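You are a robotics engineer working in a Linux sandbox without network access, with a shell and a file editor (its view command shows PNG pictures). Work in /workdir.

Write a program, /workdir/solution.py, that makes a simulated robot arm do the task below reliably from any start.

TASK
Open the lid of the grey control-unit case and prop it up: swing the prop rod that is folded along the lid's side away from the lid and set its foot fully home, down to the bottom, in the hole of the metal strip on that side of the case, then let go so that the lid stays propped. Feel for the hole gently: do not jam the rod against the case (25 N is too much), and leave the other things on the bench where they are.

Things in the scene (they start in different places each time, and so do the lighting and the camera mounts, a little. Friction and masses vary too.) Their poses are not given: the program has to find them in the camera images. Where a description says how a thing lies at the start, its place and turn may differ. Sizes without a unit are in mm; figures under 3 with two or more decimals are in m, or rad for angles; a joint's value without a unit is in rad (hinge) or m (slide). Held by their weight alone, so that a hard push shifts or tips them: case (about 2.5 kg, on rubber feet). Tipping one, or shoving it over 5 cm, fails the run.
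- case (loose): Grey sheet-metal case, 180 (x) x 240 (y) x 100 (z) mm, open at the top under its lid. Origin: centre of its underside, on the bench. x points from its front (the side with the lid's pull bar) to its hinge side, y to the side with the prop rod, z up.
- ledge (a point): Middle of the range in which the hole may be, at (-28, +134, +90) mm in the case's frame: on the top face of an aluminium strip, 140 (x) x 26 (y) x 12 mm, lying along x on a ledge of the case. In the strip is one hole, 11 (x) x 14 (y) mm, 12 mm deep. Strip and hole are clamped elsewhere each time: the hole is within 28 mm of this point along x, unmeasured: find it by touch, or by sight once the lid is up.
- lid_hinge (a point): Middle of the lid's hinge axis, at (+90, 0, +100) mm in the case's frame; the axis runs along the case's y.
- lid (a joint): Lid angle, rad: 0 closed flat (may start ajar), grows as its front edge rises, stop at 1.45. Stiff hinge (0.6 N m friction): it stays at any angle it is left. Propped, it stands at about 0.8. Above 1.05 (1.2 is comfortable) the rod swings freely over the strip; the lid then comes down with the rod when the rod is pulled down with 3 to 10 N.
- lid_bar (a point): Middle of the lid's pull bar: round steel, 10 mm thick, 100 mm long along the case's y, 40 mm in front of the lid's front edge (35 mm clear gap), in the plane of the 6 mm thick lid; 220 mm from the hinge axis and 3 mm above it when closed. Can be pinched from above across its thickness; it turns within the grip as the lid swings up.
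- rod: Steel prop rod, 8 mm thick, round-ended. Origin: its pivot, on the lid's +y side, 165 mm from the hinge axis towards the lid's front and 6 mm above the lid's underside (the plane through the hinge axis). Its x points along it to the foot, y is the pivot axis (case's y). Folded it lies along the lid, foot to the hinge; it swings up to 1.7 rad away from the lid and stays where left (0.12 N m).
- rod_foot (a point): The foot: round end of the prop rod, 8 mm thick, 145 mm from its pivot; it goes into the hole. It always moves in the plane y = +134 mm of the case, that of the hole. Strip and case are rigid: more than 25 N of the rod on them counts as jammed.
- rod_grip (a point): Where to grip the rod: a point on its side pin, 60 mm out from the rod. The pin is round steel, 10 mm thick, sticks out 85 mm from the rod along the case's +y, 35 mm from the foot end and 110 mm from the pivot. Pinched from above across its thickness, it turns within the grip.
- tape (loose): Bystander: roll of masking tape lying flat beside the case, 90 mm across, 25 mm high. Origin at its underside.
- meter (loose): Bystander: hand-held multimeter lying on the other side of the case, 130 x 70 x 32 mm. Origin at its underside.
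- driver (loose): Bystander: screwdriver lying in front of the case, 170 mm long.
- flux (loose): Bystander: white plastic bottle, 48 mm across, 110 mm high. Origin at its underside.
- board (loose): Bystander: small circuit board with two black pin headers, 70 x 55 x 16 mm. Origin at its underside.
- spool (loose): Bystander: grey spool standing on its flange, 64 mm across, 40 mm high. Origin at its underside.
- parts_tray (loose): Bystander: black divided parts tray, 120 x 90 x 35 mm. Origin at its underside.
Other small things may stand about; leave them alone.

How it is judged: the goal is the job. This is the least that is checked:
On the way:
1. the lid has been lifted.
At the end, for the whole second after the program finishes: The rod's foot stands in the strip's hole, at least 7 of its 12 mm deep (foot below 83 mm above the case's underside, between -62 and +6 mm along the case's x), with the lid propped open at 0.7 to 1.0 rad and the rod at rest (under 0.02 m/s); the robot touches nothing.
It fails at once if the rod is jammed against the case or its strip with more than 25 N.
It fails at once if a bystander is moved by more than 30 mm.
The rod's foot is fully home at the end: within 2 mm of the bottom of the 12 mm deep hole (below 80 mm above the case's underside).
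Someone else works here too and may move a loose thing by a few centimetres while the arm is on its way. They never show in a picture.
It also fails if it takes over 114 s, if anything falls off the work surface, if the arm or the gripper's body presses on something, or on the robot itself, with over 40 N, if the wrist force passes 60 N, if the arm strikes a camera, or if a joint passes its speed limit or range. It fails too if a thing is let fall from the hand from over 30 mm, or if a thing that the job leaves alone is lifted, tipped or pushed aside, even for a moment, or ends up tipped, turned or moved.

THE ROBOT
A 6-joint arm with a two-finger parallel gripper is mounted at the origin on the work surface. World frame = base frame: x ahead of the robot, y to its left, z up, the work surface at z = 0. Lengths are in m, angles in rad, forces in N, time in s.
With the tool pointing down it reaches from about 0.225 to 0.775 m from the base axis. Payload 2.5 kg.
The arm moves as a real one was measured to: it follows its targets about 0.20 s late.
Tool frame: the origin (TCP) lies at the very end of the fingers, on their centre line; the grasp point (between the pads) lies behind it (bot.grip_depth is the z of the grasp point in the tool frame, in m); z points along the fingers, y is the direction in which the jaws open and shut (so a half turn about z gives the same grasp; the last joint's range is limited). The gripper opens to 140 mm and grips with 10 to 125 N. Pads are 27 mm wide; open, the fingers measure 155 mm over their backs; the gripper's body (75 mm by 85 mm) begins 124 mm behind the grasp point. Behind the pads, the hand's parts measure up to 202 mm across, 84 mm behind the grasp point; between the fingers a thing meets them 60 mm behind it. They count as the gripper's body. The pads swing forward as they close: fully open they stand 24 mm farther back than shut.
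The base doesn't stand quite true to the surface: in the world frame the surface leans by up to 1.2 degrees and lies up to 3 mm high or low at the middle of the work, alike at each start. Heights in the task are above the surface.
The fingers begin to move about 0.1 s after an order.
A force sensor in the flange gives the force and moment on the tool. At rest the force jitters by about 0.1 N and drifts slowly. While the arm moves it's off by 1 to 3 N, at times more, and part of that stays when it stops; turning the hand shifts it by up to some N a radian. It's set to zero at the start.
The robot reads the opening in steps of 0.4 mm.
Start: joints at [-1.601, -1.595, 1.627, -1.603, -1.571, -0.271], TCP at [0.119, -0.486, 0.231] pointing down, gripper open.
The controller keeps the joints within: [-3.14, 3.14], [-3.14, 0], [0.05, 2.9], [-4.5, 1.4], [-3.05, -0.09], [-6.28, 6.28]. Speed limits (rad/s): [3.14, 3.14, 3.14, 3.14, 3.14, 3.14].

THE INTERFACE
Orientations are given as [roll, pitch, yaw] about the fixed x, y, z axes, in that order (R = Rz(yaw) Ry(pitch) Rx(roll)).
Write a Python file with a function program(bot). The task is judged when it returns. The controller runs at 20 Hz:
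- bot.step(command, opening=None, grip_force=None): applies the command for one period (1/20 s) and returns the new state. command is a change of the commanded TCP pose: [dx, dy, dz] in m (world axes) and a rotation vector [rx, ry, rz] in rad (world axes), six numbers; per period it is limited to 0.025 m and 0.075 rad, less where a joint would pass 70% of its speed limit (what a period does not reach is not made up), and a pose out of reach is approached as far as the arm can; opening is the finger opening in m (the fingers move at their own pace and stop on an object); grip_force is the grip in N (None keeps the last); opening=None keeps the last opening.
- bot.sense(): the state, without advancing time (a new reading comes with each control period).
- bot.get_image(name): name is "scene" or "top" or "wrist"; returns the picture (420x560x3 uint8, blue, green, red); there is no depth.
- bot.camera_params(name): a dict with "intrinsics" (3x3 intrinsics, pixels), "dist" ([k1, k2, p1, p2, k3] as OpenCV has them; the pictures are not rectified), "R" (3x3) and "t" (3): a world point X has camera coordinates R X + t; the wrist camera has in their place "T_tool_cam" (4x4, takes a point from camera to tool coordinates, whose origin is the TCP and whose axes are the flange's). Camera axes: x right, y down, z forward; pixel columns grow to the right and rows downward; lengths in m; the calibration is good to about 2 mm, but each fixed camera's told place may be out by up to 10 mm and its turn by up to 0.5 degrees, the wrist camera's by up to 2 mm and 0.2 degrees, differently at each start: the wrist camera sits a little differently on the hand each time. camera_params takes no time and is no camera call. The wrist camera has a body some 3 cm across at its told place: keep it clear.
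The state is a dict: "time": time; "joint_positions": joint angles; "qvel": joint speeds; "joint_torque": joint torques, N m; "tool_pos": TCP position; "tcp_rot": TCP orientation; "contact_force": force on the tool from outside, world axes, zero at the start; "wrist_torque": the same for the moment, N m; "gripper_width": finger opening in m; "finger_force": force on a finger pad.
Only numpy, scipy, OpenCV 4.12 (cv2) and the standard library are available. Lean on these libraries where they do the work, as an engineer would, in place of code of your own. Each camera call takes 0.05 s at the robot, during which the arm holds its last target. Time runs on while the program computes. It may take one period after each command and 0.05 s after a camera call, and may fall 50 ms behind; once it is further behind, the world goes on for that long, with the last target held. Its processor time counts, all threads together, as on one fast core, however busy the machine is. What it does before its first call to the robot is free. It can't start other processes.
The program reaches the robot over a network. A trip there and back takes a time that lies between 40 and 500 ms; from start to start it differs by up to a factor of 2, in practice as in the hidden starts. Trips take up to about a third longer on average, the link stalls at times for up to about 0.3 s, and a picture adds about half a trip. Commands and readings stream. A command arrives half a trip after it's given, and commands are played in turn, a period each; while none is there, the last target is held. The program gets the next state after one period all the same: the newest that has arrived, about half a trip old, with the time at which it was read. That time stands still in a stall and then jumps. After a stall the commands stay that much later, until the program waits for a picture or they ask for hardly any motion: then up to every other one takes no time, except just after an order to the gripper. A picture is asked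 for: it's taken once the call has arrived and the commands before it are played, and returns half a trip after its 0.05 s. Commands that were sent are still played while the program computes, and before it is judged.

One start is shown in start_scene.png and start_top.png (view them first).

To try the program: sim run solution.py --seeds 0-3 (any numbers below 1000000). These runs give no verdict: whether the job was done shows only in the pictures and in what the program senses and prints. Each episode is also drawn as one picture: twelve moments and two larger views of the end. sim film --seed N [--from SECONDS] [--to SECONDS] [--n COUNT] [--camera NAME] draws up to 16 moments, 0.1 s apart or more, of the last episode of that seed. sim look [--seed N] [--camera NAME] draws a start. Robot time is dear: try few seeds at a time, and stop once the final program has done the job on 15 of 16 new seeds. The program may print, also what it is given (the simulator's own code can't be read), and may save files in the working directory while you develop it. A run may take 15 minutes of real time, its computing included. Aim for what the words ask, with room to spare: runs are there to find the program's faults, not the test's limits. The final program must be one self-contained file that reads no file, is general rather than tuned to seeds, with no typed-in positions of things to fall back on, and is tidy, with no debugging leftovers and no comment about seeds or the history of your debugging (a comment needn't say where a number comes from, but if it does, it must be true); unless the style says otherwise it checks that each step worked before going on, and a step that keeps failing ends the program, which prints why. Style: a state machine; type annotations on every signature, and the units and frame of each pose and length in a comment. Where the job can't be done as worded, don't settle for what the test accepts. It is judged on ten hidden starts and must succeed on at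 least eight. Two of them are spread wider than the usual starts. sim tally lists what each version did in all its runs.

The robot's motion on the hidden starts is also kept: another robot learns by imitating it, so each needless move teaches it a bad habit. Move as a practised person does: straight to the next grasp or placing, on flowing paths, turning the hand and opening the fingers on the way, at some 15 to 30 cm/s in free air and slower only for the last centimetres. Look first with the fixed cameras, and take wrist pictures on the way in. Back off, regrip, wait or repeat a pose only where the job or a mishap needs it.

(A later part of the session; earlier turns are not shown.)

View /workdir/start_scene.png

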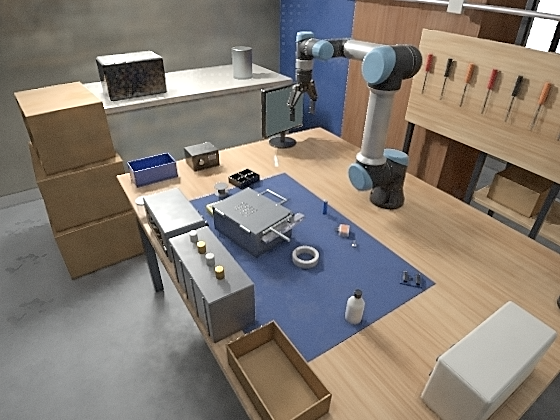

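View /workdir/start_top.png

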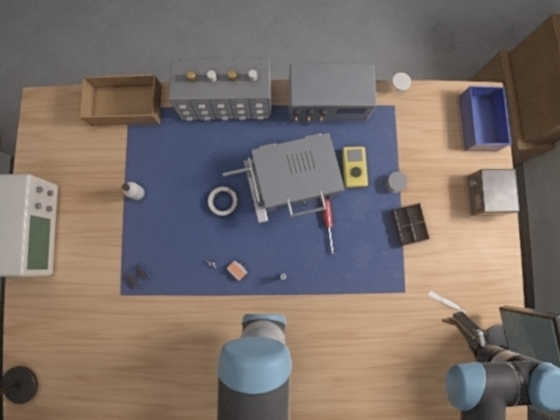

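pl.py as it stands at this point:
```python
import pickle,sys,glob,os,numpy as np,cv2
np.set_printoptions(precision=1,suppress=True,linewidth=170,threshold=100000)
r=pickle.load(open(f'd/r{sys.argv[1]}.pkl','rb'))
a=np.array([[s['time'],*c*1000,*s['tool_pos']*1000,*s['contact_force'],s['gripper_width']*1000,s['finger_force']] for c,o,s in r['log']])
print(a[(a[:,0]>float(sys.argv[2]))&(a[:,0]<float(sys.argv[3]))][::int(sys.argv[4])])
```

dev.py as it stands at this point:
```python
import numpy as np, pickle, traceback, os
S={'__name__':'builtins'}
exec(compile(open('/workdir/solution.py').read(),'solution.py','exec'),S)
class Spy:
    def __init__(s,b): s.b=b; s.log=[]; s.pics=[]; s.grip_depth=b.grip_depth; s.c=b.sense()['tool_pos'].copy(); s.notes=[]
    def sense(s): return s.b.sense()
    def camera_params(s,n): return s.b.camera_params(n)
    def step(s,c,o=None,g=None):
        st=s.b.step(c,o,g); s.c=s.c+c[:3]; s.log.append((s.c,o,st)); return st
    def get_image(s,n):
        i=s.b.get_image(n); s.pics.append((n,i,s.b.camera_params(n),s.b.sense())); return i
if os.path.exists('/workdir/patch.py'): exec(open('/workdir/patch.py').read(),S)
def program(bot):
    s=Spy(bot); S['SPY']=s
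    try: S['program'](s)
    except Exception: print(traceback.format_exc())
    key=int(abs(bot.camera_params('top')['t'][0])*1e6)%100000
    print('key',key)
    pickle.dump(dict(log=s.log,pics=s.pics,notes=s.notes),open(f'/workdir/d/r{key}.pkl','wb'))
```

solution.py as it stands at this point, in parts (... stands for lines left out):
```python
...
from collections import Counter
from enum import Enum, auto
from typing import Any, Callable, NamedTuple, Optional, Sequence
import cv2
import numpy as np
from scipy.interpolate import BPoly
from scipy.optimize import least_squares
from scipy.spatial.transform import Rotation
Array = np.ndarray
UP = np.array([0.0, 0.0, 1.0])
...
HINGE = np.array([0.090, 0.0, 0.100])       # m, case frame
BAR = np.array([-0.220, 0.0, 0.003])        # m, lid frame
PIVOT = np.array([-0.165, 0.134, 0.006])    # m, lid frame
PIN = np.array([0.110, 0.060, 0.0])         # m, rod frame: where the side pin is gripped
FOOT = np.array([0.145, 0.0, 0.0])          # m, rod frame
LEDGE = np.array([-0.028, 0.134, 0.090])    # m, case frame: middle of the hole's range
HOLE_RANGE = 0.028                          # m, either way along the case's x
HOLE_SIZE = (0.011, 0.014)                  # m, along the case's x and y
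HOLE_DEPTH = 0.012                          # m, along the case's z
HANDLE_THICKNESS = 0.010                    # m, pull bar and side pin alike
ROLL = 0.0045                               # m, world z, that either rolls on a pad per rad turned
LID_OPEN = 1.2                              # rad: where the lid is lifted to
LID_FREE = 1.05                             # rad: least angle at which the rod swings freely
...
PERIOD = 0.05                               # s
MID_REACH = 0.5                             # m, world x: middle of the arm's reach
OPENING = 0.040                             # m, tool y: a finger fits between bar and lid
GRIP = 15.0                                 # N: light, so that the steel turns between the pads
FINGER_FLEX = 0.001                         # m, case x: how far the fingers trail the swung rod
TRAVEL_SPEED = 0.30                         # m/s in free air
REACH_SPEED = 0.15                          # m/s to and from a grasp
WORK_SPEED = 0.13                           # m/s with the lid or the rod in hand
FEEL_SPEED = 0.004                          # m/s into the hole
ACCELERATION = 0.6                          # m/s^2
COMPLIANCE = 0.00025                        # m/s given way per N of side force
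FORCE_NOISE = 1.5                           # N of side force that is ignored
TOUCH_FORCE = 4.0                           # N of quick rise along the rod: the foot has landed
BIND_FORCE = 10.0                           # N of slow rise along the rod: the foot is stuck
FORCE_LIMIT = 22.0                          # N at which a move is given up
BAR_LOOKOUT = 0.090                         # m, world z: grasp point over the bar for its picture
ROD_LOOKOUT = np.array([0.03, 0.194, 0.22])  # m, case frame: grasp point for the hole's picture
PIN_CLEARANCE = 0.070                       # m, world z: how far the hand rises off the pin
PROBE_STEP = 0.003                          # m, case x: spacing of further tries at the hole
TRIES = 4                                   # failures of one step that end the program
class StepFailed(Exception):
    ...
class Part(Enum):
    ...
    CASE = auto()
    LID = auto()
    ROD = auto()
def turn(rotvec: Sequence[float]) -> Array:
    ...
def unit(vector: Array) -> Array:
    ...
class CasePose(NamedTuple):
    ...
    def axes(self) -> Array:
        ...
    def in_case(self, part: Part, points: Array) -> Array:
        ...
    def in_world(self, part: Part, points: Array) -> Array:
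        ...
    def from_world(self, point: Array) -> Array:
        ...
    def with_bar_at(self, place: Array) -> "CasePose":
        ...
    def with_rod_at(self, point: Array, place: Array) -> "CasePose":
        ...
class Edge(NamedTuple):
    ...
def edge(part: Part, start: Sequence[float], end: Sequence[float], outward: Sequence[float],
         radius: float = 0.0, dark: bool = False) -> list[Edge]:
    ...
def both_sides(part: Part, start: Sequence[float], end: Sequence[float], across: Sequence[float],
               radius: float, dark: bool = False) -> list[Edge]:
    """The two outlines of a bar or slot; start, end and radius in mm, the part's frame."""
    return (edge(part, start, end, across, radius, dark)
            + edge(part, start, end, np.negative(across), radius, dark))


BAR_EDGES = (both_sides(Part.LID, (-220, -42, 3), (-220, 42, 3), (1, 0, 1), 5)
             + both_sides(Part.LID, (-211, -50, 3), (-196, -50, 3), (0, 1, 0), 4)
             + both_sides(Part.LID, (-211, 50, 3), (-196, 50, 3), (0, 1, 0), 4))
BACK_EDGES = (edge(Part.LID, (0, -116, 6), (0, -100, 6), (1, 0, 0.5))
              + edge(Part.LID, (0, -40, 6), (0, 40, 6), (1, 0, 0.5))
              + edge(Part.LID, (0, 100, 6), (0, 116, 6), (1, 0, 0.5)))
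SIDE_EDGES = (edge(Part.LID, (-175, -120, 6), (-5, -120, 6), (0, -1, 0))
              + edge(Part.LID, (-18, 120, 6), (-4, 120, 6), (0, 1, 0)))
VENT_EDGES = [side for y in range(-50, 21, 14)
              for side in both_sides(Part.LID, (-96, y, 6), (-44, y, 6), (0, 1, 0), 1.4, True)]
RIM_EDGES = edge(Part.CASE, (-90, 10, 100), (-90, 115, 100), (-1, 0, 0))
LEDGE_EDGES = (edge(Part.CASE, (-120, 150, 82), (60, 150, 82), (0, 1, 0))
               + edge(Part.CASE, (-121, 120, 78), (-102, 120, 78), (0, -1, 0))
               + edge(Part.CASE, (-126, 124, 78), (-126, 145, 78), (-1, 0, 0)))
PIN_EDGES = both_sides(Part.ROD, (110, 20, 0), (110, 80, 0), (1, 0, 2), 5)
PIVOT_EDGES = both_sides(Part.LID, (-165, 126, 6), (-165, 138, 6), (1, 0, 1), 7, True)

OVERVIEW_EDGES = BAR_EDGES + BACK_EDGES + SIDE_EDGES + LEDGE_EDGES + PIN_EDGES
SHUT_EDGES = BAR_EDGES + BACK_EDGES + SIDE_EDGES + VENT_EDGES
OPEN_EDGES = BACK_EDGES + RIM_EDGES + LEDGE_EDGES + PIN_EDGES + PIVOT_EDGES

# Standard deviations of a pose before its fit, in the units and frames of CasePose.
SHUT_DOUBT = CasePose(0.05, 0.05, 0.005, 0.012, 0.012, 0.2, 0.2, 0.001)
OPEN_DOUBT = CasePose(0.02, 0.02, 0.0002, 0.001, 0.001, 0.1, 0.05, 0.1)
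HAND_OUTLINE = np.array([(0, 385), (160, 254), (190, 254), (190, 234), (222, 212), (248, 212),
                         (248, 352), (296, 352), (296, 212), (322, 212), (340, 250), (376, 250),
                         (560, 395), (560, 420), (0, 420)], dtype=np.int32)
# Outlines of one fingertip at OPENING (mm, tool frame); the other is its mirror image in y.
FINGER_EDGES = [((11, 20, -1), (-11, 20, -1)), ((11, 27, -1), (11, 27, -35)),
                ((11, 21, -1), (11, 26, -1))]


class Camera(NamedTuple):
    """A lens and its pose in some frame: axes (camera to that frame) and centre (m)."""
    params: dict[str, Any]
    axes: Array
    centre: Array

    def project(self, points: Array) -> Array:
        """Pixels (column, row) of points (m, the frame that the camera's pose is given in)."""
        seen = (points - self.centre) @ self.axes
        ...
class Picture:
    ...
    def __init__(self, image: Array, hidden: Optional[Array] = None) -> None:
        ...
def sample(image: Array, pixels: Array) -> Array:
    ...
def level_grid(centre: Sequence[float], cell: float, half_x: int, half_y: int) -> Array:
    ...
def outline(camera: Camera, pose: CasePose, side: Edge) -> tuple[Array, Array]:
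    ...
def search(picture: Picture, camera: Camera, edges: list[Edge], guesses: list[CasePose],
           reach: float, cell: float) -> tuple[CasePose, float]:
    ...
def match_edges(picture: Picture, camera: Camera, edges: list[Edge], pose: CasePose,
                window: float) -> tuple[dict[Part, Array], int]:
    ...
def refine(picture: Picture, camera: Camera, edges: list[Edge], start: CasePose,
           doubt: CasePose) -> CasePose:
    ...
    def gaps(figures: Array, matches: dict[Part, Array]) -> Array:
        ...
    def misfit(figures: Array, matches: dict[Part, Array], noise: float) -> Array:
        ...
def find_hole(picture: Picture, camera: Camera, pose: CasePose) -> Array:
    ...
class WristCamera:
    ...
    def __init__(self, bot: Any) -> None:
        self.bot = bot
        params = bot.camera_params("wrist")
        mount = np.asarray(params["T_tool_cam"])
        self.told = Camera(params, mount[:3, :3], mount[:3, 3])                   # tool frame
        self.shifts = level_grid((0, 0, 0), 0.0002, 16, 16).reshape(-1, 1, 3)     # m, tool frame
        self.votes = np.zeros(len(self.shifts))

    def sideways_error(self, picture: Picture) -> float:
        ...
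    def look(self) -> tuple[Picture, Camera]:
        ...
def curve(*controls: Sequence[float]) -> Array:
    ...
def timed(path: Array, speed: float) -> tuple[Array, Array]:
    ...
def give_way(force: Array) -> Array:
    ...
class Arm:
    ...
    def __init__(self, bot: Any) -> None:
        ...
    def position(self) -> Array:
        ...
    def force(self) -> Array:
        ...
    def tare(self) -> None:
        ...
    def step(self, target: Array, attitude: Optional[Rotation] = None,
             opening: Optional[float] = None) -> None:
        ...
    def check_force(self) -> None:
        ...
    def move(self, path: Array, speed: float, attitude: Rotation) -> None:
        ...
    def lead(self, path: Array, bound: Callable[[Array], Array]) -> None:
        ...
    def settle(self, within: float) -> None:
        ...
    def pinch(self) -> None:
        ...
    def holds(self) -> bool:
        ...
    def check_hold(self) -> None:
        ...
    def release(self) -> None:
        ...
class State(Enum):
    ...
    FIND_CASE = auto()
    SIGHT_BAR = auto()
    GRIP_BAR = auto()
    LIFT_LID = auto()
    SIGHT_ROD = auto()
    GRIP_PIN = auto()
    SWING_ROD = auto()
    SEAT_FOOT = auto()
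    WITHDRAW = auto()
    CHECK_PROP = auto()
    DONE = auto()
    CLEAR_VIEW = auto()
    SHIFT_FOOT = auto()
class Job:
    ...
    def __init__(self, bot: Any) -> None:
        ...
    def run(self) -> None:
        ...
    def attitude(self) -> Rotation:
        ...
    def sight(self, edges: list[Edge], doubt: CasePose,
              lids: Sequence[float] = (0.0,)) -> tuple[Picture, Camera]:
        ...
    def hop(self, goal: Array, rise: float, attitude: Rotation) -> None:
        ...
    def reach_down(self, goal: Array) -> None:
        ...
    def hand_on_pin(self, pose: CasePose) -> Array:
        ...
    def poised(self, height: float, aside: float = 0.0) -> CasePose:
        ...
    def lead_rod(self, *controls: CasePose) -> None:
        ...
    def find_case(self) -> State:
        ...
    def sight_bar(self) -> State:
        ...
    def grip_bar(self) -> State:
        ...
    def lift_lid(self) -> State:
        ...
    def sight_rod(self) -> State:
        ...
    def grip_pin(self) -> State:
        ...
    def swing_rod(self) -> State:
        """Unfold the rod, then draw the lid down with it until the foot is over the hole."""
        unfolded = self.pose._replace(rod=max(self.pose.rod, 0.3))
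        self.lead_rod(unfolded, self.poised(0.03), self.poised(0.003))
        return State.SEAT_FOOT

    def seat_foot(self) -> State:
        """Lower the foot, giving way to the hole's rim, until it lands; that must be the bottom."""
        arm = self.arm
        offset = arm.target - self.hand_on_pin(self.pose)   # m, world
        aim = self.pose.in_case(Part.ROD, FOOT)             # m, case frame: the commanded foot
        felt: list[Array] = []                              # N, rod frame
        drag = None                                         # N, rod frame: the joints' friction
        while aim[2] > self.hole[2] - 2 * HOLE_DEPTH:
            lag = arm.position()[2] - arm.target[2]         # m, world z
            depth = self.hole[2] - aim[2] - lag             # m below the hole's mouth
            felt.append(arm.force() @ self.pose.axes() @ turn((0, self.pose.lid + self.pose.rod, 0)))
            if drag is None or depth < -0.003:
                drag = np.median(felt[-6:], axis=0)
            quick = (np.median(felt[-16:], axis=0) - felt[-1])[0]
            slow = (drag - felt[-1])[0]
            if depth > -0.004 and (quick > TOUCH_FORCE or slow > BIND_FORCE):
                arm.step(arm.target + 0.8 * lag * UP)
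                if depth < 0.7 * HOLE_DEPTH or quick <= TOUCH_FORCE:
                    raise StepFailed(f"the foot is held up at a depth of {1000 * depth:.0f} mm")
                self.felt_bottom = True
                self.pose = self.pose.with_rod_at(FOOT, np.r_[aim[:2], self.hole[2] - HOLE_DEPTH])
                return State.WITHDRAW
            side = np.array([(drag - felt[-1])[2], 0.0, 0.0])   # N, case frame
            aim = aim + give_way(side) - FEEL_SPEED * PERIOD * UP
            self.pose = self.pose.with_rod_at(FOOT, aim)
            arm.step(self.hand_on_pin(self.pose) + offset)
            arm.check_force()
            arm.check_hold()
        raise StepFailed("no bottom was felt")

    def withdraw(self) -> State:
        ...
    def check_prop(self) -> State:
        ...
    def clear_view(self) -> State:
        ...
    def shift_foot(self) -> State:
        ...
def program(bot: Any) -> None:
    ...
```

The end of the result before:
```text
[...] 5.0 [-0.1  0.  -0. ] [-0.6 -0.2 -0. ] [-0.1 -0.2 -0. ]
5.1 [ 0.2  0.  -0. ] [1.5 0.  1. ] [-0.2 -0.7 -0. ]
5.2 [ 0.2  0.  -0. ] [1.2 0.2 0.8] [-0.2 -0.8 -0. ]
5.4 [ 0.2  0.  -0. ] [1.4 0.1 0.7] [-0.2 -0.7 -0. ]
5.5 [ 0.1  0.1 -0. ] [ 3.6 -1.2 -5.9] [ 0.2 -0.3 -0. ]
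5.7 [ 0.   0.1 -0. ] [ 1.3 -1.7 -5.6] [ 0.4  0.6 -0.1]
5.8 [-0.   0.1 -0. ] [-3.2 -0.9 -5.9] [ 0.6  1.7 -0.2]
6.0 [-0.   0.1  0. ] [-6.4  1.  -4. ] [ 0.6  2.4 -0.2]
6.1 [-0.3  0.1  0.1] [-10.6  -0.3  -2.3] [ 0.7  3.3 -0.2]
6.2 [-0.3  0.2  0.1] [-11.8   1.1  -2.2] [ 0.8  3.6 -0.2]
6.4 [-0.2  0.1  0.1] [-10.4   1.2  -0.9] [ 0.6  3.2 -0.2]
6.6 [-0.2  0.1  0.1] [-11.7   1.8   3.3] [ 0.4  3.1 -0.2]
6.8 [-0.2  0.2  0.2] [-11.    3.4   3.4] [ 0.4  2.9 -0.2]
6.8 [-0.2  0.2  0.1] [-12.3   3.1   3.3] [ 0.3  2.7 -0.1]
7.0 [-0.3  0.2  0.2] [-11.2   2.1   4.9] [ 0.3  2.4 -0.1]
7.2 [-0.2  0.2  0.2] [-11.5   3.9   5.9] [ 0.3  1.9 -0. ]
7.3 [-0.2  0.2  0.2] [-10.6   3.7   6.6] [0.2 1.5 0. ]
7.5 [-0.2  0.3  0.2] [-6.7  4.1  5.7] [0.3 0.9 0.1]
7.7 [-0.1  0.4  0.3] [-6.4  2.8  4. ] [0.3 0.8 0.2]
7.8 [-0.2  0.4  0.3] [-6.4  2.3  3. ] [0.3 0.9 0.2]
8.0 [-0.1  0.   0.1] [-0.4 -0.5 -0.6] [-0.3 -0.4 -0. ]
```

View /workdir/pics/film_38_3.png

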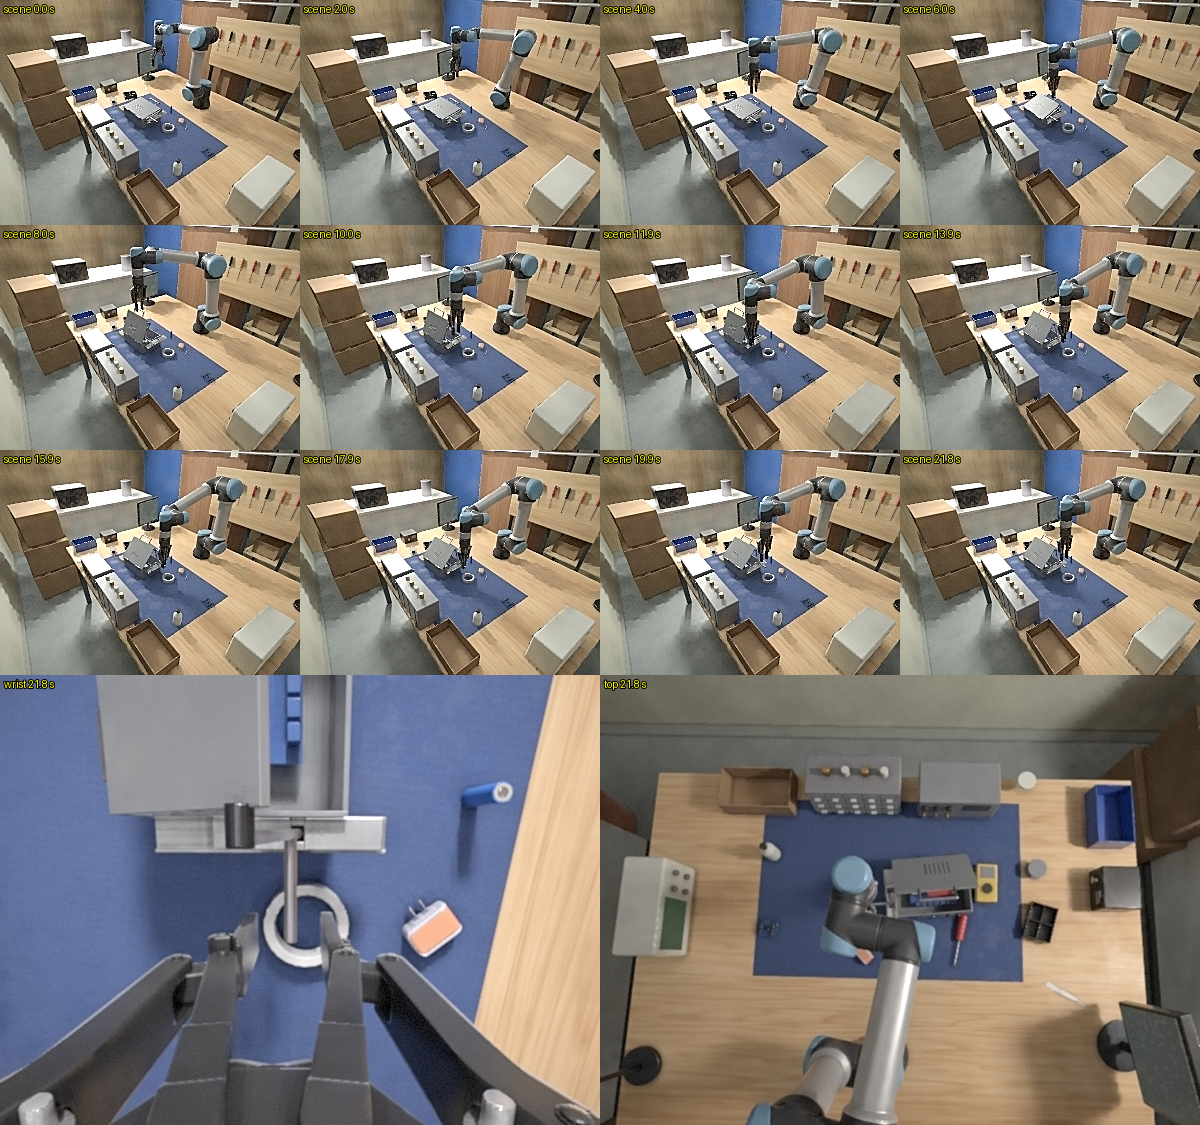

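```bash
cd /workdir; cat > t5.py <<'E'
from solution import *
import pickle,glob
np.set_printoptions(precision=2,suppress=True,linewidth=190)
class B:
    def __init__(s,p): s.p=p
    def camera_params(s,n): return s.p
    def get_image(s,n): return s.i
    def sense(s): return s.s
def views(p,L):
    b=B(p); w=WristCamera(b); o=[]
    for k in range(2):
        o=[]
        for b.i,b.s in L: o.append(w.look())
        w.votes*=100
    return o
def top(i,p):
    a=p['R'].T; return search(Picture(i),Camera(p,a,-a@p['t']),OVERVIEW_EDGES,[CasePose(.5,0,yaw=y,lid=.08) for y in np.linspace(-.8,.8,33)],.3,.006)
def first(v,p):
    r,_=search(*v,SHUT_EDGES,[p._replace(yaw=p.yaw+y,lid=l) for y in np.linspace(-.25,.25,11) for l in(.05,.2)],.08,.004); return refine(*v,SHUT_EDGES,r,SHUT_DOUBT)
def resid(v,p,E,w=4):
    o=[]
    for e in E:
        m,_=match_edges(*v,[e],p,w); r=m[e.part]
        if len(r)==0: o.append(np.nan); continue
        X=p.in_world(e.part,r[:,:3]); o.append(np.median(r[:,5]-(v[1].project(X)*r[:,3:5]).sum(1))*(v[1].centre[2]-X[0,2])/.342)
    return np.array(o)
FAR=edge(Part.CASE,(70,124,78),(70,145,78),(1,0,0))
if __name__=='__main__':
  print('outward mm: back x3 | ledge outer, inner, end, far | pin+ pin- | boss+ boss-| front')
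  for f in sorted(glob.glob('d/e*')):
    e=pickle.load(open(f,'rb')); V=views(e['wp'],e['w']); p=first(V[0],top(e['top'],e['top_p'])[0])
    print(resid(V[2],p,BACK_EDGES+LEDGE_EDGES+FAR+PIN_EDGES+PIVOT_EDGES+edge(Part.LID,(-180,60,6),(-180,115,6),(-1,0,0))))
    print('    first',resid(V[0],p,SHUT_EDGES[:15],2))
  for f in sorted(glob.glob('d/r*')):
    P=pickle.load(open(f,'rb'))['pics']; V=views(P[1][2],[(q[1],q[3]) for q in P[1:]]); p=first(V[0],top(*P[0][1:3])[0])
    print(f,resid(V[1],p._replace(lid=1.18),BACK_EDGES+LEDGE_EDGES+FAR+RIM_EDGES),resid(V[2],p._replace(lid=.78),BACK_EDGES+LEDGE_EDGES+FAR+RIM_EDGES))
E
python3 t5.py; python3 pl.py 54455 5.3 6.5 1
```

```text
outward mm: back x3 | ledge outer, inner, end, far | pin+ pin- | boss+ boss-| front
[  nan -2.13 -1.88  0.85 -0.72 -0.25 -1.07 -2.24  2.36 -2.08  0.1   0.75]
    first [-0.53 -0.25 -0.65 -0.67 -0.65 -0.03 -0.22 -0.01  0.14  0.11   nan  0.2  -0.05  0.14 -0.02]
[  nan -2.06 -1.64  0.68 -0.42  0.35 -1.25 -2.4   2.39 -2.12  0.38  1.3 ]
    first [ 0.02 -0.01 -0.53 -0.02 -0.43  0.11 -0.33 -0.05  0.16  0.1  -0.28  0.17 -0.16  0.07 -0.01]
[  nan -1.89 -1.69  0.75 -0.15  0.73 -1.32 -2.54  2.44 -2.47  0.63  1.38]
    first [-0.22 -0.39 -0.24   nan -0.58  0.05 -0.25 -0.02  0.04  0.14   nan  0.07 -0.11  0.08 -0.04]
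[  nan -2.05 -1.99  0.44 -0.81  1.65  1.01 -2.84  2.57 -2.04 -3.19  1.77]
    first [-0.28 -0.46 -0.37 -0.11 -0.14 -0.35 -0.09  0.09 -0.2  -0.02  0.05  0.03  0.03  0.07  0.11]
d/r36603.pkl [  nan -1.84 -1.64  0.88 -1.3   1.13 -1.13  1.28] [  nan -2.03 -2.    0.44 -0.43  1.9  -1.41  1.93]
d/r54455.pkl [  nan -1.36 -1.16  0.99 -0.6  -0.38 -0.73  0.23] [  nan -1.74 -1.64  0.29  0.15  0.5  -0.87  1.22]
d/r61752.pkl [  nan -1.5  -1.37  1.03 -0.59 -0.13 -0.61  0.6 ] [  nan -1.98 -1.72  0.75 -0.3   0.57 -1.25  1.27]
d/r73600.pkl [  nan -1.58   nan  0.49 -0.07  0.75 -1.48  1.3 ] [  nan -1.89 -1.75  0.4   0.47  1.36 -1.23  1.79]
[[   5.3  412.2 -149.3  123.2  409.2 -149.5   99.2    1.6    0.4    0.9    8.6   18.8]
 [   5.4  413.4 -149.2  129.5  409.2 -149.5   99.2    1.4    0.1    0.7    8.6   18.8]
 [   5.5  414.9 -149.   135.7  409.1 -149.5   99.3    2.6   -0.4   -2.1    8.6   18.6]
 [   5.5  416.5 -148.9  141.9  409.1 -149.5   99.7    3.3   -1.6   -5.9    8.6   18.4]
 [   5.5  418.3 -148.8  148.   409.2 -149.4  100.4    3.6   -1.2   -5.9    8.6   18.4]
 [   5.6  420.3 -148.6  154.1  409.3 -149.4  102.     3.5   -1.8   -5.9    8.6   18.3]
 [   5.6  422.4 -148.4  160.1  409.6 -149.4  105.1    2.5   -1.9   -6.3    8.6   18.3]
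 [   5.7  424.7 -148.2  166.1  410.  -149.4  109.2    1.3   -1.7   -5.6    8.6   18.3]
 [   5.7  427.2 -148.   172.   410.7 -149.3  114.    -0.7   -1.5   -4.6    8.6   18.3]
 [   5.8  429.8 -147.8  177.8  411.7 -149.2  120.3   -1.7   -1.6   -6.2    8.6   18.3]
 [   5.8  432.6 -147.5  183.6  412.7 -149.1  126.    -3.2   -0.9   -5.9    8.6   18.3]
 [   5.9  435.5 -147.2  189.2  414.  -149.   131.8   -5.2    1.3   -5.4    8.6   18.2]
 [   5.9  438.6 -147.   194.8  415.4 -148.9  137.8   -5.3    0.9   -4.1    8.6   18.2]
 [   6.   441.9 -146.6  200.3  416.4 -148.8  141.8   -6.4    1.    -4.     8.6   18.2]
 [   6.   445.3 -146.3  205.8  418.1 -148.7  147.8   -7.9    0.    -4.6    8.6   18.2]
 [   6.1  448.8 -146.   211.1  421.  -148.4  156.8   -9.5    0.4   -2.9    8.6   18.2]
 [   6.1  452.4 -145.6  216.3  423.1 -148.2  162.7  -10.6   -0.3   -2.3    8.6   18.2]
 [   6.2  456.2 -145.3  221.5  423.5 -148.1  163.7  -10.8    0.4   -2.3    8.6   18.2]
 [   6.2  460.2 -144.9  226.5  424.6 -148.   166.6  -11.6    0.1   -1.8    8.6   18.2]
 [   6.2  464.2 -144.5  231.4  427.1 -147.8  172.5  -11.8    1.1   -2.2    8.6   18.2]
 [   6.3  468.4 -144.1  236.2  433.6 -147.3  186.   -11.2    1.5   -1.6    8.6   18.2]
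 [   6.4  472.8 -143.6  240.9  435.6 -147.1  189.8  -11.2    2.1   -1.8    8.6   18.1]
 [   6.4  477.2 -143.2  245.5  438.7 -146.8  195.4  -10.4    1.2   -0.9    8.6   18.1]]
```

```bash
cd /workdir; cat > t6.py <<'E'
from t5 import *
np.set_printoptions(precision=4)
D=[]
FRONT=edge(Part.LID,(-180,60,6),(-180,115,6),(-1,0,0))
for f in sorted(glob.glob('d/e*')):
    e=pickle.load(open(f,'rb')); V=views(e['wp'],e['w']); p=first(V[0],top(e['top'],e['top_p'])[0])
    M=[]
    for v,E in zip(V,[SHUT_EDGES,SHUT_EDGES,BACK_EDGES+BAR_EDGES+VENT_EDGES+PIN_EDGES+FRONT]):
        q=refine(*v,E,p,SHUT_DOUBT); M.append((v[1],match_edges(*v,E,q,2.5)[0]))
    D.append((p,M))
def res(x,mask):
    g=x[:7]*mask; o=[x[:7]/.05]
    for i,(p,M) in enumerate(D):
        q=CasePose(*x[9+5*i:12+5*i],*x[7:9],*x[12+5*i:14+5*i])
        for c,m in M:
            K=c.params['intrinsics'].copy(); K[0,0]*=1+g[3];K[1,1]*=1+g[3]; K[:2,2]+=g[5:7]*342
            c=Camera(dict(intrinsics=K,dist=c.params['dist']+[g[4],0,0,0,0]),c.axes@turn(g[:3]),c.centre)
            for part,r in m.items(): o.append(((c.project(q.in_world(part,r[:,:3]))*r[:,3:5]).sum(1)-r[:,5])/.3)
    return np.concatenate(o)
x0=np.r_[np.zeros(9),np.concatenate([[*p[:3],p.yaw,p.lid] for p,_ in D])]
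for mask in ([0]*7,[0,0,1,0,0,0,0],[1,1,1,0,0,0,0],[1,1,1,1,0,0,0],[1,1,1,1,1,0,0],[1]*7):
    r=least_squares(res,x0,args=(np.array(mask),),loss='soft_l1',x_scale=.01); print(round(r.cost),r.x[:9],'\n    ',(r.x-x0)[9:].reshape(-1,5).mean(0))
E
python3 t6.py
```

```text
1565 [ 0.      0.      0.      0.      0.      0.      0.     -0.0025 -0.0074] 
     [ 0.0006 -0.0006 -0.0009  0.0026  0.0044]
689 [ 0.      0.     -0.0101  0.     -0.      0.     -0.     -0.0032  0.0001] 
     [ 0.      0.0007  0.0002  0.0106 -0.0086]
556 [ 0.0041  0.0054 -0.0081 -0.     -0.     -0.     -0.     -0.0037 -0.0014] 
     [-0.0015 -0.0009 -0.0014  0.0098  0.0007]
549 [ 0.0046  0.0032 -0.0085  0.0063 -0.     -0.     -0.     -0.0053 -0.0017] 
     [-0.0008 -0.0009 -0.0028  0.0098 -0.0003]
546 [ 0.0045  0.0032 -0.0082  0.0071  0.0026  0.      0.     -0.0049 -0.0014] 
     [-0.0009 -0.0007 -0.0034  0.0099  0.001 ]
500 [-0.0039  0.0197 -0.0073  0.0045  0.004   0.0179  0.0076  0.0095 -0.0025] 
     [-0.0007  0.0014 -0.0065  0.0113  0.0178]
```

```bash
cd /workdir; cat > ed.py <<'E'
s=open('solution.py').read()
def rep(a,b):
    global s
    assert s.count(a)==1,a
    s=s.replace(a,b)
rep('''        self.told = Camera(params, mount[:3, :3], mount[:3, 3])                   # tool frame
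        self.shifts = level_grid((0, 0, 0), 0.0002, 16, 16).reshape(-1, 1, 3)     # m, tool frame''','''        axes = mount[:3, :3] @ turn((0.0, 0.0, LENS_ROLL))
        self.told = Camera(params, axes, mount[:3, 3])                          # tool frame
        self.shifts = level_grid((0, 0, 0), 0.0002, 22, 22).reshape(-1, 1, 3)   # m, tool frame''')
rep('''

class Camera(NamedTuple)''','''LENS_ROLL = -0.009   # rad about the wrist camera's z: measured correction to its calibration


class Camera(NamedTuple)''')
rep('''FEEL_SPEED = 0.004                          # m/s into the hole
''','''FEEL_SPEED = 0.003                          # m/s into the hole
FEEL_LEAD = 0.002                           # m, world z: most that the command then leads the arm
''')
rep('TOUCH_FORCE = 4.0','TOUCH_FORCE = 3.0')
rep('self.poised(0.003))','self.poised(0.002))')
rep('depth > -0.004 and','depth > -0.003 and')
rep('''            aim = aim + give_way(side) - FEEL_SPEED * PERIOD * UP
''','''            # The lead is what presses on after a landing, so it is capped whatever the link's delay.
            room = FEEL_LEAD - lag if aim[2] < self.hole[2] else np.inf   # m, world z
            aim = aim + give_way(side) - np.clip(room, 0.0, FEEL_SPEED * PERIOD) * UP
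''')
rep('''        while aim[2] > self.hole[2] - 2 * HOLE_DEPTH:
''','''        deadline = arm.state["time"] + 15.0                 # s
        while aim[2] > self.hole[2] - 2 * HOLE_DEPTH and arm.state["time"] < deadline:
''')
open('solution.py','w').write(s)
E
python3 ed.py; python3 t5.py | grep -v first; sim run dev.py --seeds 4-7
```

```text
outward mm: back x3 | ledge outer, inner, end, far | pin+ pin- | boss+ boss-| front
[  nan -0.52 -0.31 -0.07  0.26 -2.03  0.49 -0.91  1.03 -0.24 -1.45 -0.99]
[  nan -0.41 -0.08 -0.24  0.56 -1.47  0.54 -1.13  1.03 -0.32 -1.28 -0.42]
[  nan -0.23 -0.15 -0.2   0.8  -1.06  0.16 -1.56  1.25 -0.7  -1.04 -0.31]
[  nan -0.41 -0.45 -0.52  0.22 -0.12  0.36 -2.21  1.36 -0.26  0.23  0.09]
d/r36603.pkl [  nan -0.17 -0.05 -0.61  0.47 -0.86  0.46 -0.65] [  nan -0.46 -0.5  -0.42  0.51  0.16  0.14  0.2 ]
d/r54455.pkl [  nan  0.5   0.56 -0.44  0.83 -2.48  1.23 -1.85] [  nan  0.01 -0.   -0.44  0.89 -1.4   0.84 -0.7 ]
d/r61752.pkl [  nan  0.31  0.3  -0.33  0.75 -2.13  1.1  -1.39] [  nan -0.27 -0.14 -0.18  0.64 -1.32  0.38 -0.6 ]
d/r73600.pkl [  nan  0.3    nan -0.88  1.3  -1.39  0.35 -0.86] [  nan -0.12 -0.07 -0.43  1.29 -0.66  0.53 -0.18]
seed 4: ran (22.12 s, 0.46 s of it while the program computed)
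  peaks (forces smoothed over 0.04 s; joint_speed as a share of its limit): {'wrist_N': 13.46, 'joint_speed': 0.27}
  printed:
    0.4    find_case peak [0. 0. 0.] [ 0.53  -0.078  0.     0.     0.     0.15   0.08   0.   ]
    3.2 sideways_error -0.001
    3.4 refine [ 0.5375 -0.0757 -0.0017  0.0011  0.0012  0.1476  0.1014  0.    ]
    5.0    grip_bar peak [-2.3  0.7  1.7] 
    7.7    lift_lid peak [-12.8   2.2   1.5] 
    9.8 sideways_error -0.0008
    9.9 refine [ 0.5396 -0.0759 -0.0017  0.0009  0.001   0.1518  1.1822  0.0112]
    9.9 find_hole [-0.0265  0.134   0.09  ]
    11.5    grip_pin peak [-1.2  0.4  2.6] 
    12.6    swing_rod peak [ 1.4 -0.3  4.8] 
    18.8    seat_foot peak [-0.8  2.1  8.5] depth 14.5 F [[2.2, 3.0, 2.0], [1.9, 2.8, 2.5], [1.9, 2.6, 3.2], [0.8, 1.7, 3.4], [0.2, 1.6, 4.6], [0.4, 1.7, 3.7], [0.4, 2.2, 4.3], [0.6, 2.3, 4.0], [-0.5, 2.1, 6.9]]
    20.7 sideways_error -0.001
    20.7 refine [ 0.5385 -0.0761 -0.0019  0.0004  0.0009  0.153   0.7866  0.806 ]
    20.7    withdraw peak [-2.8  2.7 13.3] 
    20.7    check_prop peak [-0.5  0.1 -0. ] foot [  1.    0.  -13.9]
    The lid is propped at 0.79 rad with the rod's foot home.
    key 49929
seed 5: ran (22.95 s, 0.47 s of it while the program computed)
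  peaks (forces smoothed over 0.04 s; joint_speed as a share of its limit): {'wrist_N': 13.04, 'joint_speed': 0.28}
  printed:
    0.6    find_case peak [0. 0. 0.] [ 0.596 -0.042  0.     0.     0.     0.     0.08   0.   ]
    3.6 sideways_error 0.0
    3.8 refine [ 0.5979 -0.0393 -0.0003  0.003   0.0001 -0.0019  0.05    0.    ]
    5.4    grip_bar peak [-2.3  0.3  1.4] 
    8.3    lift_lid peak [-9.8  2.9  0.7] 
    10.6 sideways_error -0.0002
    10.6 refine [ 0.599  -0.0395 -0.0005  0.0027  0.0002  0.0071  1.1861  0.0252]
    10.6 find_hole [-0.0523  0.134   0.09  ]
    12.2    grip_pin peak [-0.  -0.9 -2.1] 
    13.4    swing_rod peak [2.  2.4 4.6] 
    19.6    seat_foot peak [-1.2  2.5  8.6] depth 14.1 F [[3.3, 3.0, 1.6], [2.6, 3.3, 1.7], [1.3, 3.1, 2.1], [1.3, 2.9, 2.5], [1.8, 3.0, 2.7], [1.0, 2.9, 3.0], [0.9, 2.5, 2.8], [0.2, 2.6, 3.4], [-0.7, 2.2, 7.8]]
    21.5 sideways_error -0.0002
    21.6 refine [ 0.5979 -0.0395 -0.0007  0.0023  0.0002  0.0023  0.7685  1.0094]
    21.6    withdraw peak [-2.5  2.6 13. ] 
    21.6    check_prop peak [-0.1  0.5  0.3] foot [ -2.    0.  -12.9]
    The lid is propped at 0.77 rad with the rod's foot home.
    key 55262
seed 6: ran (21.89 s, 0.5 s of it while the program computed)
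  peaks (forces smoothed over 0.04 s; joint_speed as a share of its limit): {'wrist_N': 13.52, 'joint_speed': 0.25}
  printed:
    0.3    find_case peak [0. 0. 0.] [ 0.566 -0.228  0.     0.     0.     0.05   0.08   0.   ]
    3.0 sideways_error -0.0006000000000000001
    3.2 refine [ 0.569  -0.2321  0.0017  0.0015 -0.0007  0.0334  0.0877  0.    ]
    4.7    grip_bar peak [-1.7 -0.3  1.7] 
    7.3    lift_lid peak [-9.9  0.6 -0.8] 
    9.4 sideways_error -0.0008
    9.5 refine [ 0.57   -0.2323  0.0016  0.0012 -0.001   0.0324  1.1773  0.0462]
    9.5 find_hole [-0.001  0.134  0.09 ]
    11.1    grip_pin peak [-0.2  0.4  2.2] 
    11.9    swing_rod peak [4.8 0.4 4.2] 
    18.6    seat_foot peak [-1.5  0.8 10.6] depth 14.9 F [[1.2, 0.6, 4.8], [0.9, 0.5, 5.0], [0.2, 0.2, 5.9], [0.1, 0.6, 6.5], [0.1, 0.4, 6.4], [0.4, 0.6, 5.4], [-0.1, 0.2, 5.6], [-1.3, 0.8, 5.3], [-0.5, 0.7, 5.0]]
    20.4 sideways_error -0.0008
    20.5 refine [ 0.5691 -0.2325  0.0014  0.0008 -0.0011  0.0322  0.7764  0.6327]
    20.5    withdraw peak [-2.7  0.5 13.7] 
    20.5    check_prop peak [0.  0.1 1.4] foot [  0.8   0.  -13.2]
    The lid is propped at 0.78 rad with the rod's foot home.
    key 77162
seed 7: ran (22.96 s, 0.47 s of it while the program computed)
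  peaks (forces smoothed over 0.04 s; joint_speed as a share of its limit): {'wrist_N': 14.05, 'joint_speed': 0.28}
  printed:
    0.4    find_case peak [0. 0. 0.] [ 0.572 -0.12   0.     0.     0.     0.     0.08   0.   ]
    3.4 sideways_error -0.0004
    3.5 refine [ 0.5736 -0.1116 -0.0001  0.0037  0.0001 -0.0032  0.0785  0.    ]
    5.1    grip_bar peak [-5.8  0.2  1.6] 
    7.8    lift_lid peak [-12.8   3.    5.5] 
    10.1 sideways_error -0.001
    10.2 refine [ 0.5747 -0.1121 -0.0003  0.0032 -0.0002 -0.0012  1.1853  0.0554]
    10.2 find_hole [-0.0067  0.134   0.09  ]
    12.0    grip_pin peak [-0.8  0.5  2.1] 
    12.9    swing_rod peak [ 3.3  1.8 -2.4] 
    19.6    seat_foot peak [-1.5  0.8  9.3] depth 15.1 F [[1.0, 1.1, 3.2], [0.6, 1.4, 4.4], [0.1, 0.7, 5.1], [-0.6, 0.7, 5.2], [-0.5, 1.0, 4.6], [-0.8, 1.1, 4.6], [-0.3, 0.8, 5.2], [-0.7, 0.7, 4.9], [-0.8, 0.7, 4.1]]
    21.4 sideways_error -0.0012000000000000001
    21.5 refine [ 0.5738 -0.1123 -0.0005  0.0027 -0.0003 -0.0025  0.7863  0.6765]
    21.5    withdraw peak [-2.4  0.4 12.8] 
    21.5    check_prop peak [ 0.3 -1.1 -0.8] foot [  0.1   0.  -13.1]
    The lid is propped at 0.79 rad with the rod's foot home.
    key 57642
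seed 4 drawn, picture: /workdir/pics/film_42_4.png
seed 5 drawn, picture: /workdir/pics/film_42_5.png
seed 6 drawn, picture: /workdir/pics/film_42_6.png
seed 7 drawn, picture: /workdir/pics/film_42_7.png
4 run
```

```bash
cd /workdir; sed -i 's/(-126, 124, 78), (-126, 145, 78)/(-125, 124, 78), (-125, 145, 78)/; s/(1, 0, 1), 7, True)/(1, 0, 1), 6.5, True)/' solution.py
cp patch.py patch0.py; cat >> patch.py <<'E'
import pickle as _p
_run=Job.run
def run(self):
    t=SPY.camera_params('top')['t']
    k=[i for i in range(24) if np.allclose(_p.load(open(f'/workdir/d/g{i}.pkl','rb'))['top_p']['t'],t)][0]
    def after(name,fn):
        f=getattr(self,name); done=[]
        def g():
            r=f()
            if not done: done.append(1); fn()
            return r
        setattr(self,name,g)
    def sh(**d): self.pose=self.pose._replace(**{a:getattr(self.pose,a)+v for a,v in d.items()})
    def hole(d): self.hole=self.hole+[d,0,0]
    print('FAULT',k%4)
    if k%4==0: after('find_case',lambda:sh(x=.04,y=.03,yaw=.12)); after('sight_rod',lambda:hole(.003))
    if k%4==1: after('find_case',lambda:sh(x=-.04,y=-.03,yaw=-.12)); after('sight_rod',lambda:hole(-.006))
    if k%4==2:
        globals()['LID_OPEN']=.7; after('lift_lid',lambda:globals().__setitem__('LID_OPEN',1.2))
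    if k%4==3: after('find_case',lambda:sh(x=-.035,y=.04)); after('sight_rod',lambda:sh(x=-.04))
    _run(self)
Job.run=run
E
sim run dev.py --seeds 8-11 | grep -v sideways | cut -c1-230
```

```text
seed 8: ran (22.59 s, 0.5 s of it while the program computed)
  peaks (forces smoothed over 0.04 s; joint_speed as a share of its limit): {'wrist_N': 21.07, 'joint_speed': 0.25}
  printed:
    FAULT 0
    0.3    find_case peak [0. 0. 0.] [ 0.566 -0.012  0.     0.     0.     0.2    0.08   0.   ]
    3.8 refine [ 0.5619 -0.0084 -0.0008 -0.0028 -0.      0.1762  0.0665  0.    ]
    5.5    grip_bar peak [ 2.5 -1.5 -0.3] 
    8.2    lift_lid peak [-10.    2.2  12.3] 
    10.4 refine [ 0.5639 -0.0076 -0.0009 -0.0029  0.0001  0.1808  1.1748  0.0249]
    10.4 find_hole [-0.007  0.134  0.09 ]
    12.1    grip_pin peak [-2.9  0.8 -0.6] 
    13.0    swing_rod peak [ 4.9  0.6 -3.2] 
    19.1    seat_foot peak [-10.6   1.   11.1] depth 14.5 F [[1.2, -0.2, 4.0], [0.7, 0.9, 4.8], [0.2, 0.3, 4.6], [-2.0, 0.6, 6.4], [-4.3, -0.0, 6.1], [-6.4, 0.3, 7.0], [-9.8, 0.1, 7.5], [-9.0, -0.1, 7.4]]
    21.2 refine [ 0.5642 -0.0076 -0.0009 -0.0028  0.0004  0.1733  0.7833  0.6677]
    21.2    withdraw peak [-12.    0.5  18.2] 
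    21.2    check_prop peak [ 0.9 -0.2  0.4] foot [ -1.4   0.  -13.3]
    The lid is propped at 0.78 rad with the rod's foot home.
    key 89346
seed 9: ran (21.28 s, 0.39 s of it while the program computed)
  peaks (forces smoothed over 0.04 s; joint_speed as a share of its limit): {'wrist_N': 11.47, 'joint_speed': 0.29}
  printed:
    FAULT 1
    0.4    find_case peak [0. 0. 0.] [ 0.596 -0.102  0.     0.     0.     0.05   0.08   0.   ]
    3.3 refine [ 0.5814 -0.1108  0.     -0.0001  0.0002  0.0322  0.1113  0.    ]
    4.8    grip_bar peak [-10.3  -0.2  -2.1] 
    7.5    lift_lid peak [-11.7   1.9   0.8] 
    9.8 refine [ 0.5819 -0.1112 -0.0001 -0.0004  0.0002  0.0369  1.1881  0.0036]
    9.8 find_hole [-0.0205  0.134   0.09  ]
    11.2    grip_pin peak [-2.  -0.2  3.7] 
    12.3    swing_rod peak [-2.5 -0.2  5.1] 
    14.1    seat_foot peak [1.1 1.4 6. ] depth 10.2 F [[1.4, 1.8, 1.4], [1.8, 1.2, 2.1]]
    SEAT_FOOT failed: the foot is held up at a depth of 2 mm
    14.8    shift_foot peak [ 1.   1.5 10. ] 
    15.5    seat_foot peak [ 0.9  1.9 -9.6] depth 11.5 F [[0.9, 1.9, -6.8]]
    SEAT_FOOT failed: the foot is held up at a depth of -3 mm
    16.1    shift_foot peak [-1.1  1.6 -9.3] 
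    16.8    seat_foot peak [-2.1  2.1 -7.7] depth 11.3 F [[-1.7, 1.3, -5.3]]
    SEAT_FOOT failed: the foot is held up at a depth of -3 mm
    17.4    shift_foot peak [ 0.5  1.6 -9.5] 
    19.7    seat_foot peak [1.1 1.8 5.6] depth 10.5 F [[2.7, 1.9, 1.0], [2.9, 2.0, 1.0], [2.5, 1.5, 1.5]]
    SEAT_FOOT failed: the foot is held up at a depth of 1 mm
    Giving up: SEAT_FOOT failed 4 times.
    key 42765
seed 10: ran (28.03 s, 0.62 s of it while the program computed)
  peaks (forces smoothed over 0.04 s; joint_speed as a share of its limit): {'wrist_N': 15.52, 'joint_speed': 0.29}
  printed:
    FAULT 2
    0.4    find_case peak [0. 0. 0.] [ 0.506 -0.198  0.     0.     0.    -0.05   0.08   0.   ]
    3.3 refine [ 0.5105 -0.1985 -0.0012  0.0012  0.0004 -0.0462  0.0169  0.    ]
    5.1    grip_bar peak [ 1.9  0.7 -0.7] 
    7.3    lift_lid peak [-11.3   0.6   0.3] 
    9.1 refine [ 0.5096 -0.1978  0.0032  0.0058 -0.0021 -0.0439  0.6634  0.    ]
    10.8    grip_bar peak [-7.7 -1.3  2.2] 
    12.8    lift_lid peak [  3.9   0.6 -12.3] 
    15.3 refine [ 0.5102 -0.1986  0.0031  0.0058 -0.0021 -0.042   1.191   0.0662]
    15.3 find_hole [-0.0283  0.134   0.09  ]
    17.0    grip_pin peak [ 0.9 -1.2  0.9] 
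    18.0    swing_rod peak [ 4.4 -0.4  2.7] 
    24.5    seat_foot peak [-2.5 -0.5  9.4] depth 15.1 F [[2.8, -0.8, 0.4], [2.0, -0.6, 1.9], [1.3, -0.5, 2.1], [1.1, -0.8, 3.2], [0.8, -0.9, 3.3], [0.2, -1.0, 2.9], [0.0, -1.0, 3.2], [-0.6, -0.9, 3.8], [-1.2, -1.2, 3.6]]
    26.6 refine [ 0.5089 -0.1983  0.003   0.0055 -0.0022 -0.0403  0.7797  0.8178]
    26.6    withdraw peak [-4.9  0.2 15.3] 
    26.6    check_prop peak [-0.1  0.6  0.1] foot [  1.3   0.  -14.7]
    The lid is propped at 0.78 rad with the rod's foot home.
    key 81069
seed 11: ran (30.22 s, 0.62 s of it while the program computed)
  peaks (forces smoothed over 0.04 s; joint_speed as a share of its limit): {'wrist_N': 14.66, 'joint_speed': 0.35}
  printed:
    FAULT 3
    0.5    find_case peak [0. 0. 0.] [ 0.548  0.006  0.     0.     0.    -0.1    0.08   0.   ]
    4.1 refine [ 0.5575  0.0108 -0.002   0.0046  0.0009 -0.0885  0.1369  0.    ]
    6.1    grip_bar peak [-1.7  1.5 -0.7] 
    8.9    lift_lid peak [-11.9   0.6   9.1] 
    11.3 refine [ 0.5587  0.0101 -0.0021  0.0043  0.0009 -0.0829  1.1923  0.0003]
    11.3 find_hole [-0.047  0.134  0.09 ]
    14.8    grip_pin peak [1. 1. 2.] 
    GRIP_PIN failed: no hold: fingers at 0 mm
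    17.1 refine [ 0.5582  0.0101 -0.0021  0.0044  0.0011 -0.087   1.1925  0.0036]
    17.1    withdraw peak [ 0.9 -1.2 -2.1] 
    19.1    grip_pin peak [-0.7 -0.5 -2.6] 
    20.3    swing_rod peak [4.  1.7 2.2] 
    26.6    seat_foot peak [-1.1 -0.2  8.5] depth 14.1 F [[3.1, 1.2, 0.4], [3.2, 1.2, 1.3], [2.8, 1.4, 1.7], [2.7, 1.2, 1.7], [2.2, 1.2, 2.0], [2.0, 1.0, 2.3], [1.3, 0.8, 2.4], [1.0, 0.6, 3.3], [0.1, -0.1, 5.0]]
    28.8 refine [ 0.5583  0.0102 -0.0021  0.0046  0.0012 -0.0829  0.7756  0.9633]
    28.8    withdraw peak [-2.4 -0.4 12.8] 
    28.8    check_prop peak [ 0.  -0.1 -0.6] foot [ -0.9   0.  -13.1]
    The lid is propped at 0.78 rad with the rod's foot home.
    key 40835
seed 8 drawn, picture: /workdir/pics/film_46_8.png
seed 9 drawn, picture: /workdir/pics/film_46_9.png
seed 10 drawn, picture: /workdir/pics/film_46_10.png
seed 11 drawn, picture: /workdir/pics/film_46_11.png
4 run
```

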